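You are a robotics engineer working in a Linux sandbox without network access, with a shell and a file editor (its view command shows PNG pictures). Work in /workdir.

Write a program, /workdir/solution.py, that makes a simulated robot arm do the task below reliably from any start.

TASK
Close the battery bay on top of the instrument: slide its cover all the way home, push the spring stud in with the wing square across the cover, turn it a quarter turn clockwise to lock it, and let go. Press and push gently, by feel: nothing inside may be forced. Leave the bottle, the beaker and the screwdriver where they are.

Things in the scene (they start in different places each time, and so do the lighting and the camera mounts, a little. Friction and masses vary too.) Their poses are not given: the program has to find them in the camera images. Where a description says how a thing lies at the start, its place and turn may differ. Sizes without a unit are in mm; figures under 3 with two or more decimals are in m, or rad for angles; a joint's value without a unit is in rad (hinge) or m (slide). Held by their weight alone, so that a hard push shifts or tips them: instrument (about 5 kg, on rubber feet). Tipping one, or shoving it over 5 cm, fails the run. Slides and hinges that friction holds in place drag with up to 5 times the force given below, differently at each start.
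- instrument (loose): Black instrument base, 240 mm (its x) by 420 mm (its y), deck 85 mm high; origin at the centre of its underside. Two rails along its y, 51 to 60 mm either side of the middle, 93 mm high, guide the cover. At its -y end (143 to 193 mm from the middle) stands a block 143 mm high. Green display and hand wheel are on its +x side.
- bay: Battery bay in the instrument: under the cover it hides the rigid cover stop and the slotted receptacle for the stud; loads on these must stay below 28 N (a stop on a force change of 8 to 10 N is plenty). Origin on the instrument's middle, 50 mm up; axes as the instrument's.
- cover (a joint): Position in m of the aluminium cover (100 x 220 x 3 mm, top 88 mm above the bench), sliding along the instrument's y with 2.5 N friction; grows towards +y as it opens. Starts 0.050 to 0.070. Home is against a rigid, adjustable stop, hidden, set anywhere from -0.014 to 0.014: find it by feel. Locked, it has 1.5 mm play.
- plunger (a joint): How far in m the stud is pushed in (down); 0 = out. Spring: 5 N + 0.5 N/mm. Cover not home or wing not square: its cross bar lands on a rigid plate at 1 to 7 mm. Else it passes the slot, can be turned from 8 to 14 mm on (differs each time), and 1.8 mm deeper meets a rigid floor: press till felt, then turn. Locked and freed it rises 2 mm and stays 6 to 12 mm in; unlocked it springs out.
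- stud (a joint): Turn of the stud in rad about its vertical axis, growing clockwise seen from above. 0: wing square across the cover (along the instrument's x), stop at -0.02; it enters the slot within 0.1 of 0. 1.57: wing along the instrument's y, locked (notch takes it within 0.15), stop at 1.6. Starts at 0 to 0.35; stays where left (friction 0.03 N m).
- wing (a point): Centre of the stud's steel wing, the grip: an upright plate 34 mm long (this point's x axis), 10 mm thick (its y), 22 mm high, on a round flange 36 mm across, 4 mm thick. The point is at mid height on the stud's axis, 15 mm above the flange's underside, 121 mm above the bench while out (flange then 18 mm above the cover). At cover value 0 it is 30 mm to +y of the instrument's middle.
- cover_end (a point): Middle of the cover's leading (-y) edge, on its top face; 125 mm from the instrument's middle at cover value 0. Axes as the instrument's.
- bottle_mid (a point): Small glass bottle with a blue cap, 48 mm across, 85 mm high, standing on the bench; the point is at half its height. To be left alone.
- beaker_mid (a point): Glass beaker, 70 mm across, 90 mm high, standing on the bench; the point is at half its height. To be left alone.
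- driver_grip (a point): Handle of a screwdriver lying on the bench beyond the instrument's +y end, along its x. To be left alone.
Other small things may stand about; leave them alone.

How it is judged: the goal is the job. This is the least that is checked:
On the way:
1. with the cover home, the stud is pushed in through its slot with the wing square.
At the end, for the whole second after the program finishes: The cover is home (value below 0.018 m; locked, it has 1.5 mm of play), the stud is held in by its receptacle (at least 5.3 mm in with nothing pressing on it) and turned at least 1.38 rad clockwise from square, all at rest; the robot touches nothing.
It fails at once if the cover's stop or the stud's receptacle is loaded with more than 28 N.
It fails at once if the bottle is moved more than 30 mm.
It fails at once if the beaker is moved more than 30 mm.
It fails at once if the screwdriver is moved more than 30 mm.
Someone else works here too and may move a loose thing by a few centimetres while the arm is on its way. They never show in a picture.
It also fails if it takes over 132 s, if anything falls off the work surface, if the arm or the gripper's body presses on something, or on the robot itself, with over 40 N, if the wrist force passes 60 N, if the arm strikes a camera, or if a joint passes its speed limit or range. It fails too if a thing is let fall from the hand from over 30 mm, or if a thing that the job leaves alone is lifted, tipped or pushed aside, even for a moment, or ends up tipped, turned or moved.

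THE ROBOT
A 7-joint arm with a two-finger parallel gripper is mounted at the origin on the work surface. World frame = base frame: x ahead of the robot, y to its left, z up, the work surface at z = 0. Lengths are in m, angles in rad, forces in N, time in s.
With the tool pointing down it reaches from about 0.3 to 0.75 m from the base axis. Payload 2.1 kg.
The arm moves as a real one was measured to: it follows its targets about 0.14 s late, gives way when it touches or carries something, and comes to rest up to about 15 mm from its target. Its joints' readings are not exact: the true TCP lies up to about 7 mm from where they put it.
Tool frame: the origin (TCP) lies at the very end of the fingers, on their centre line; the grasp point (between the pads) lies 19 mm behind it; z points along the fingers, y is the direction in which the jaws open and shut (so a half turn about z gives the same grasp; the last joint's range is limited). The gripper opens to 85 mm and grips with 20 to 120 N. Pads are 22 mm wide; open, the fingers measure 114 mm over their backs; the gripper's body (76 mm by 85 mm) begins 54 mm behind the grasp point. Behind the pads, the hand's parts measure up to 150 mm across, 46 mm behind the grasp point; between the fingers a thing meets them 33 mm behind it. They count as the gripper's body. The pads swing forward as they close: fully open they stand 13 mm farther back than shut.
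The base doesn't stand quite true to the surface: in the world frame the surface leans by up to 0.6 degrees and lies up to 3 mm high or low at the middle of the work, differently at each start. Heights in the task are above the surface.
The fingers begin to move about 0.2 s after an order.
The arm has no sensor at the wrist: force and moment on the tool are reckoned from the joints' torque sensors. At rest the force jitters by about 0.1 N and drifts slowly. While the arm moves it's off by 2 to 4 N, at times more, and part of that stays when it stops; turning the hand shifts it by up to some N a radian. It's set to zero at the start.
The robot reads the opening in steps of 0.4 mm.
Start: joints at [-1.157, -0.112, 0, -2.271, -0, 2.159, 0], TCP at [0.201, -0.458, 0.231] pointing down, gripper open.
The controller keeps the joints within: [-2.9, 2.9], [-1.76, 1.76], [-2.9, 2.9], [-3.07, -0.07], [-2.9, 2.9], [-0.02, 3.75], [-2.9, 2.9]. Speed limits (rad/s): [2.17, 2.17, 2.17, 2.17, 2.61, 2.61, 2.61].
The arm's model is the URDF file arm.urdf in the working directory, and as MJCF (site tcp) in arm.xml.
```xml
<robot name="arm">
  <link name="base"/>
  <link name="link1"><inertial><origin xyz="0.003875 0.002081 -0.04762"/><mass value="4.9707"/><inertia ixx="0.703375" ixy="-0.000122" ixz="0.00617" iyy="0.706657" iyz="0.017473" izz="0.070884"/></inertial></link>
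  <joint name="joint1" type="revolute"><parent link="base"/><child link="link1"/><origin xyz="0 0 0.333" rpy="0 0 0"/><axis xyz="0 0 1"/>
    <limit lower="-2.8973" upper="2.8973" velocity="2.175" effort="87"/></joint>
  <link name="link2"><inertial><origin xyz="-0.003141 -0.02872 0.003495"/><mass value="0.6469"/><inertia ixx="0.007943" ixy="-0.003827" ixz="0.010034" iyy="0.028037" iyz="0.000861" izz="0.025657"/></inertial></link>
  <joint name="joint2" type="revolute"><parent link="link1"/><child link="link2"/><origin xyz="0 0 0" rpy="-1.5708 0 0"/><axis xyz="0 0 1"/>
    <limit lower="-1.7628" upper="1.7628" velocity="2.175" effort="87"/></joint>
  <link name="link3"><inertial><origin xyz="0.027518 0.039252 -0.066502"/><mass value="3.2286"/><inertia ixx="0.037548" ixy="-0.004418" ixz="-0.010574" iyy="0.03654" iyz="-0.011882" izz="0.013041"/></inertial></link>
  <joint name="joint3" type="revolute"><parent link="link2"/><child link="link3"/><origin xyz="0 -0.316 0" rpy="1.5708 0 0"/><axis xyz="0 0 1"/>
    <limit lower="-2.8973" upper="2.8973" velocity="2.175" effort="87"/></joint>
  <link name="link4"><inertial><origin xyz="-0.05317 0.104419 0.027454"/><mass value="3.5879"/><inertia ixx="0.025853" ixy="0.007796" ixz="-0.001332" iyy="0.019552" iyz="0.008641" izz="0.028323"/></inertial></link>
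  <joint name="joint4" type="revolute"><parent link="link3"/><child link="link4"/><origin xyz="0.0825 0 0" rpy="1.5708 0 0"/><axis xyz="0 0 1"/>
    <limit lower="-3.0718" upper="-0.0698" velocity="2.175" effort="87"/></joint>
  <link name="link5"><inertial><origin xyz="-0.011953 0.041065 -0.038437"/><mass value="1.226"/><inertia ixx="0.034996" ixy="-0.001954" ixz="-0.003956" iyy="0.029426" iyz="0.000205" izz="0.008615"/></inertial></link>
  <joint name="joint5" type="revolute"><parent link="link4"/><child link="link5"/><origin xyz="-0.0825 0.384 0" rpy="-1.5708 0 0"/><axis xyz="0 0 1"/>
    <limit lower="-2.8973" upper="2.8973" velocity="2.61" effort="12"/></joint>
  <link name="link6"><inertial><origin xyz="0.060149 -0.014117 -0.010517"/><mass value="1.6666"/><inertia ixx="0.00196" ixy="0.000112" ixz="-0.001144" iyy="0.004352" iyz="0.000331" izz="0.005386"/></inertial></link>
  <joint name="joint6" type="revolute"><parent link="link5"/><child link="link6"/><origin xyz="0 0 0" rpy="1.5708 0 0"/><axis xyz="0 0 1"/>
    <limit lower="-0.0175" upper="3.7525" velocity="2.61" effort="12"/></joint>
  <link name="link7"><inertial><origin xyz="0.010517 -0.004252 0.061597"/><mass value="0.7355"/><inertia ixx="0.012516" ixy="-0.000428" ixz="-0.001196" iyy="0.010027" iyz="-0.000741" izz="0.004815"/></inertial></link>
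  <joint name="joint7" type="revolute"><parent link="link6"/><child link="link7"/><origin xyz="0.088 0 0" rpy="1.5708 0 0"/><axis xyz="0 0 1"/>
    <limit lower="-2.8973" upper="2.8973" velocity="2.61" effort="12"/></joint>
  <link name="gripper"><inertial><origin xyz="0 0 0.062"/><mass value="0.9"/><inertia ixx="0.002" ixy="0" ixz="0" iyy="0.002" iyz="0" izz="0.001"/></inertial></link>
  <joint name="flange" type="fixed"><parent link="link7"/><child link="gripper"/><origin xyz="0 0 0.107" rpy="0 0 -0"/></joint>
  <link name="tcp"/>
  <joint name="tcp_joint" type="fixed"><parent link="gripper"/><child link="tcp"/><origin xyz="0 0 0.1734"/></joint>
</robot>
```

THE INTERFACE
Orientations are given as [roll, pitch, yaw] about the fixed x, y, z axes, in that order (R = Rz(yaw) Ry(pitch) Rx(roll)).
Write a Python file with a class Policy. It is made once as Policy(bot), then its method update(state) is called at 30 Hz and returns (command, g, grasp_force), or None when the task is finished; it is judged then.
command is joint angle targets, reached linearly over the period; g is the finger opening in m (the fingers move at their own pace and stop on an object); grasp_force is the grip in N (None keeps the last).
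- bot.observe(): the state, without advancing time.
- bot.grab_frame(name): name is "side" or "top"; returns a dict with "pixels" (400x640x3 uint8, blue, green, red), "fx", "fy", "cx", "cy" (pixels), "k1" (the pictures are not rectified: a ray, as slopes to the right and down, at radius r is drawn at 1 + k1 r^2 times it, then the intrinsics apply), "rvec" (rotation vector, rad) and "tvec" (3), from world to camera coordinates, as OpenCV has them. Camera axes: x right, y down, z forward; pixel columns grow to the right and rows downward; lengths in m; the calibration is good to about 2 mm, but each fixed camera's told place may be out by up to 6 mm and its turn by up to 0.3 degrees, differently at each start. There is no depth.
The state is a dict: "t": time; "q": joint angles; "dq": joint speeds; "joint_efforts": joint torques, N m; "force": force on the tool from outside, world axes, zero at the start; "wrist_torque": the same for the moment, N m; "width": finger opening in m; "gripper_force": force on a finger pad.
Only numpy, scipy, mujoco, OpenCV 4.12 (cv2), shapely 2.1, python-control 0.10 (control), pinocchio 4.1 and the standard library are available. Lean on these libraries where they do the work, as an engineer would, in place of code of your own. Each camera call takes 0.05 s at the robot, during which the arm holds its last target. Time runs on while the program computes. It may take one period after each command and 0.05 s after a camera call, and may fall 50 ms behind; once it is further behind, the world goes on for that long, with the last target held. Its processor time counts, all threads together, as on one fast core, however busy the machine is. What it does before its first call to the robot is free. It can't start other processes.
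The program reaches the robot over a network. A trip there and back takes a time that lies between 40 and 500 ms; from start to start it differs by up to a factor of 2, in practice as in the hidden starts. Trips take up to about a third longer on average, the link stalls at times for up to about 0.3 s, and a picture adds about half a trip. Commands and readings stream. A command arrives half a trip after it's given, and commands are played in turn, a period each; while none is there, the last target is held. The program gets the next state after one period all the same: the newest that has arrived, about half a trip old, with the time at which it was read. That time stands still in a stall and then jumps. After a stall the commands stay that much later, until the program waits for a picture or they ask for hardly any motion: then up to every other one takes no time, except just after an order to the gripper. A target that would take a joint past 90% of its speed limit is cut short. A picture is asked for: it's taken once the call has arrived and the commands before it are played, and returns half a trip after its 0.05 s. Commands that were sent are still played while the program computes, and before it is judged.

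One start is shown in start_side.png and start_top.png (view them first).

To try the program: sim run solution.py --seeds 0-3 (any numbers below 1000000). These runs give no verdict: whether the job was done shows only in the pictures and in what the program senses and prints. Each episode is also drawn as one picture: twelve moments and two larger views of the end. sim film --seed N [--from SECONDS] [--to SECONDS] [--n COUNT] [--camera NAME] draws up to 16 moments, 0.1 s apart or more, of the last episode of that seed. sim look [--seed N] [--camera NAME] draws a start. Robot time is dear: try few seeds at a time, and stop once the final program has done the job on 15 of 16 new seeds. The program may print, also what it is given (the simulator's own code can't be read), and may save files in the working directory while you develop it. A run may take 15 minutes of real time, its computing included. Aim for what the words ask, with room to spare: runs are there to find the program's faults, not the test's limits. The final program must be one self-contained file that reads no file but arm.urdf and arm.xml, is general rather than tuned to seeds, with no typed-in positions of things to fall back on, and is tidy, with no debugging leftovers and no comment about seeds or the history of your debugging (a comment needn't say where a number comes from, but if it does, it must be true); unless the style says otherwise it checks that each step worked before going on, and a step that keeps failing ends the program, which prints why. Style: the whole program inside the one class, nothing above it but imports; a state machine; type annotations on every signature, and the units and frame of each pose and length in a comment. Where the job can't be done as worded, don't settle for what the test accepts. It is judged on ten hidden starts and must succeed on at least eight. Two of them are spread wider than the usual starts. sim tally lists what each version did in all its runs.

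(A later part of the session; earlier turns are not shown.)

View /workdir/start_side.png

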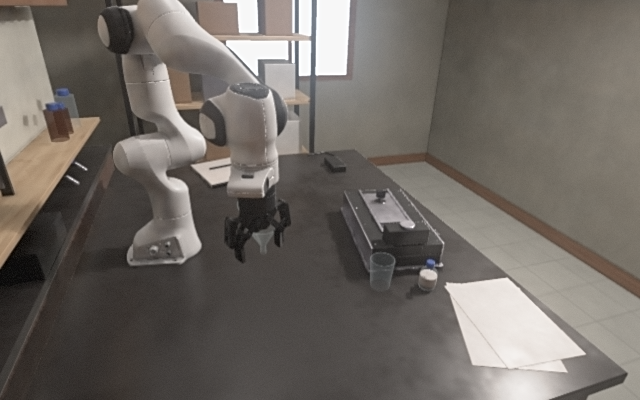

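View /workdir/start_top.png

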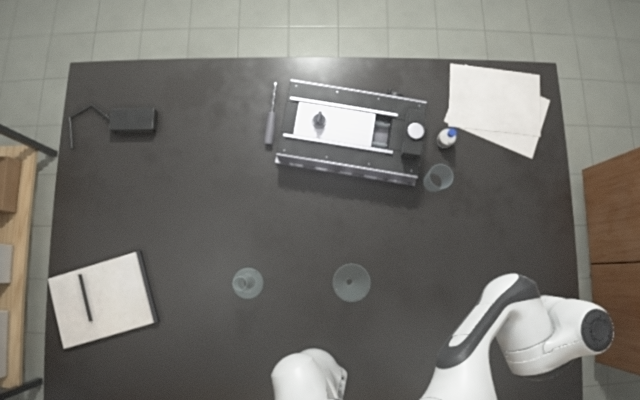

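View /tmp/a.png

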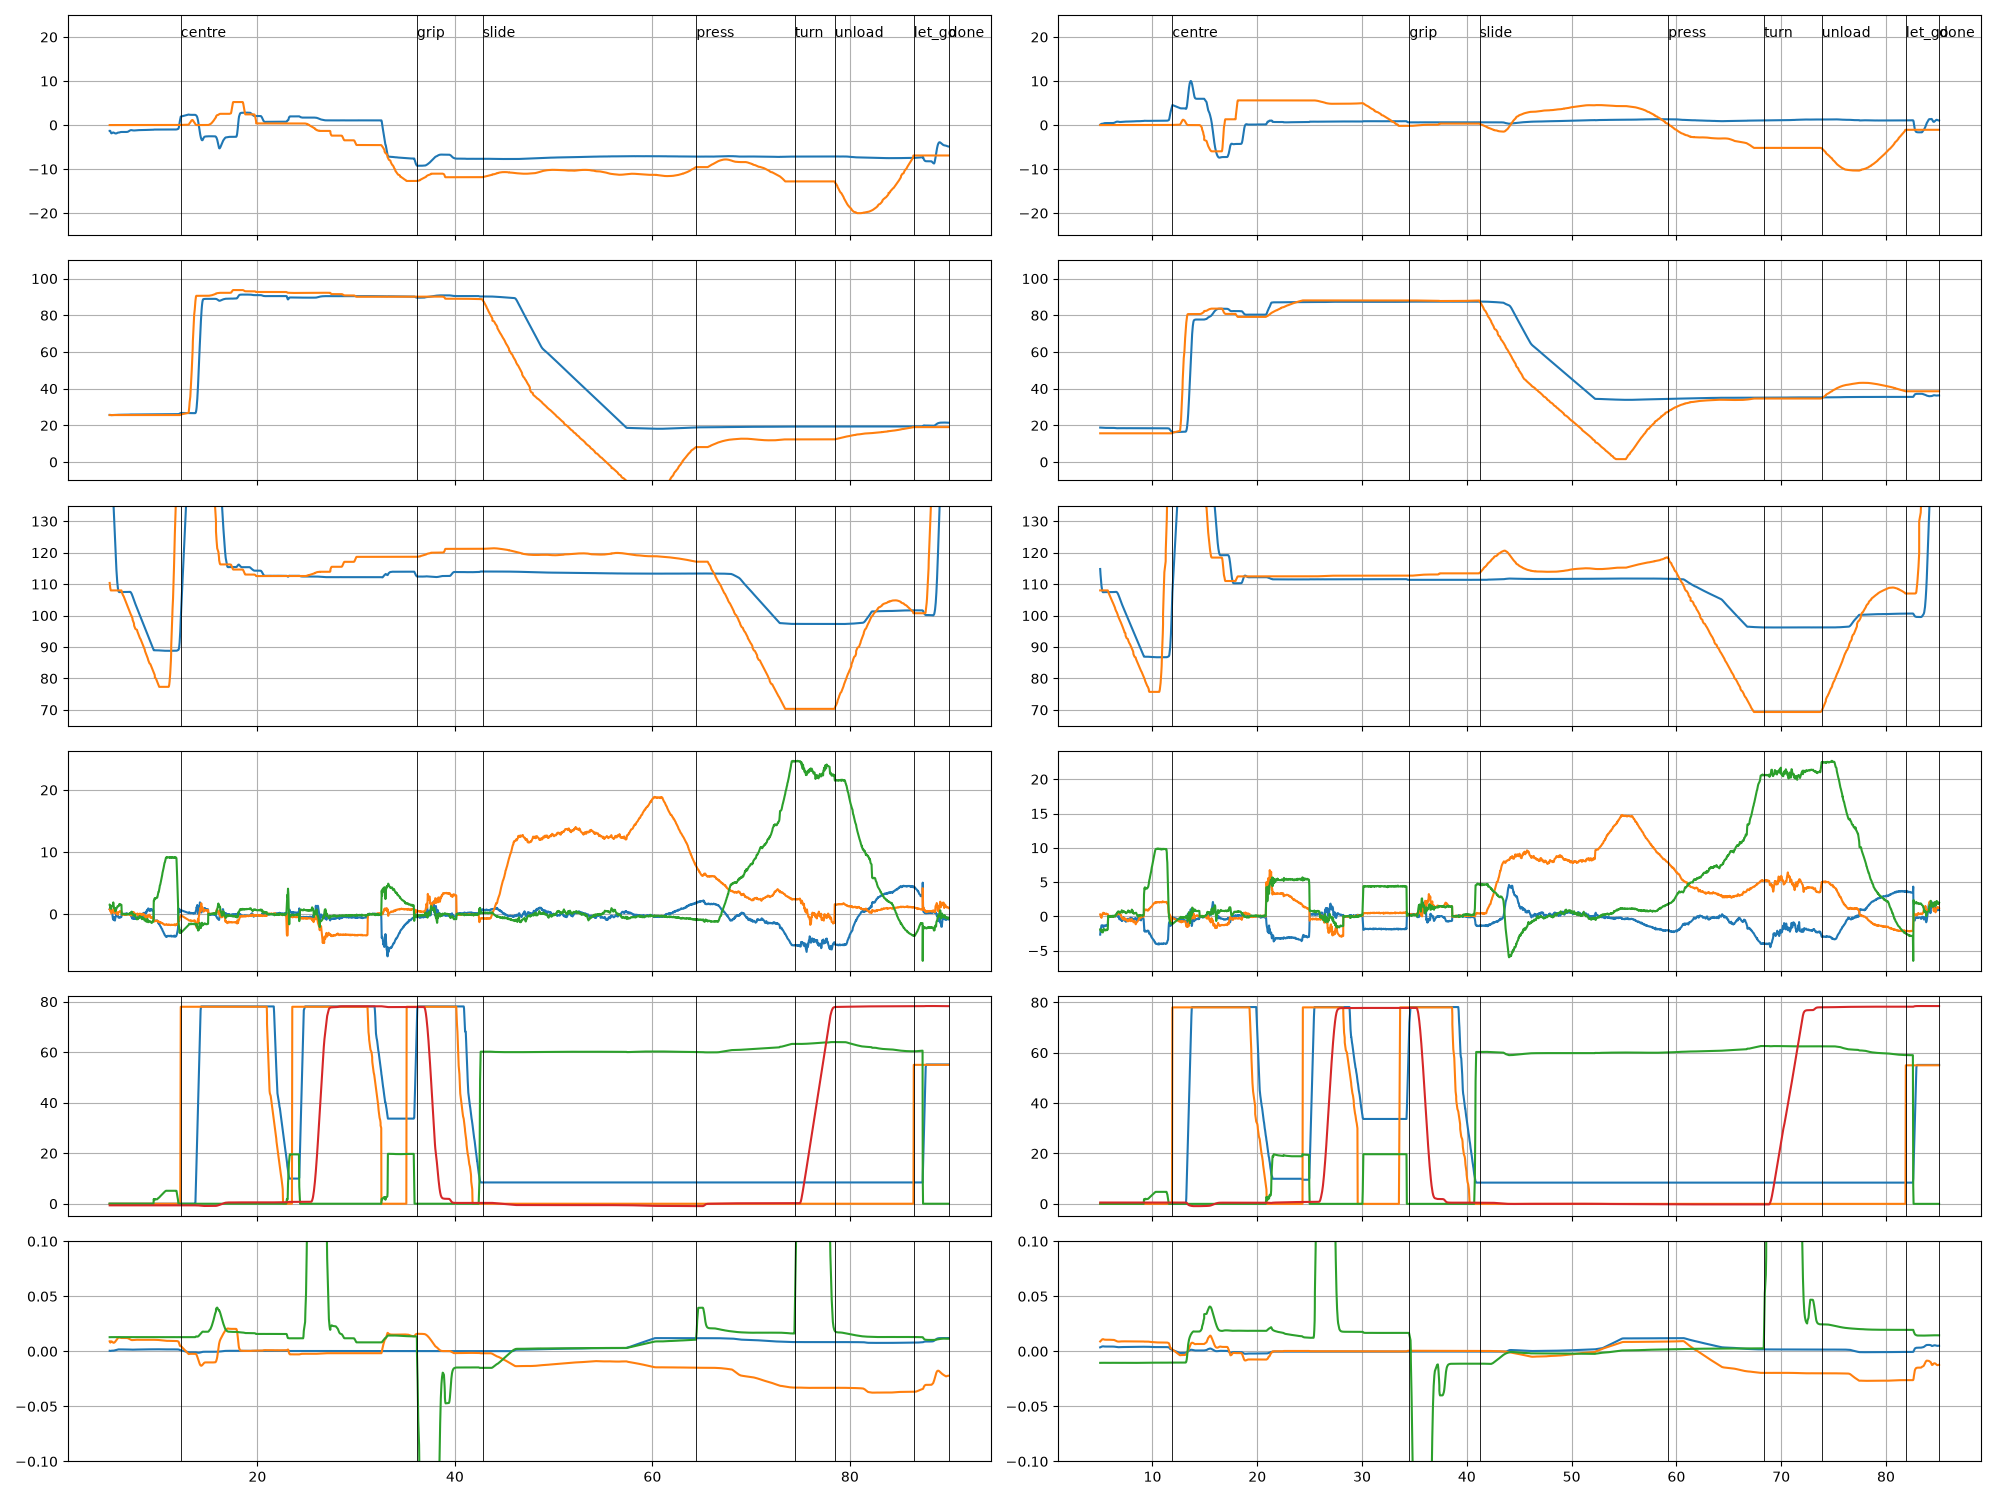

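View /workdir/pics/film_8_3.png

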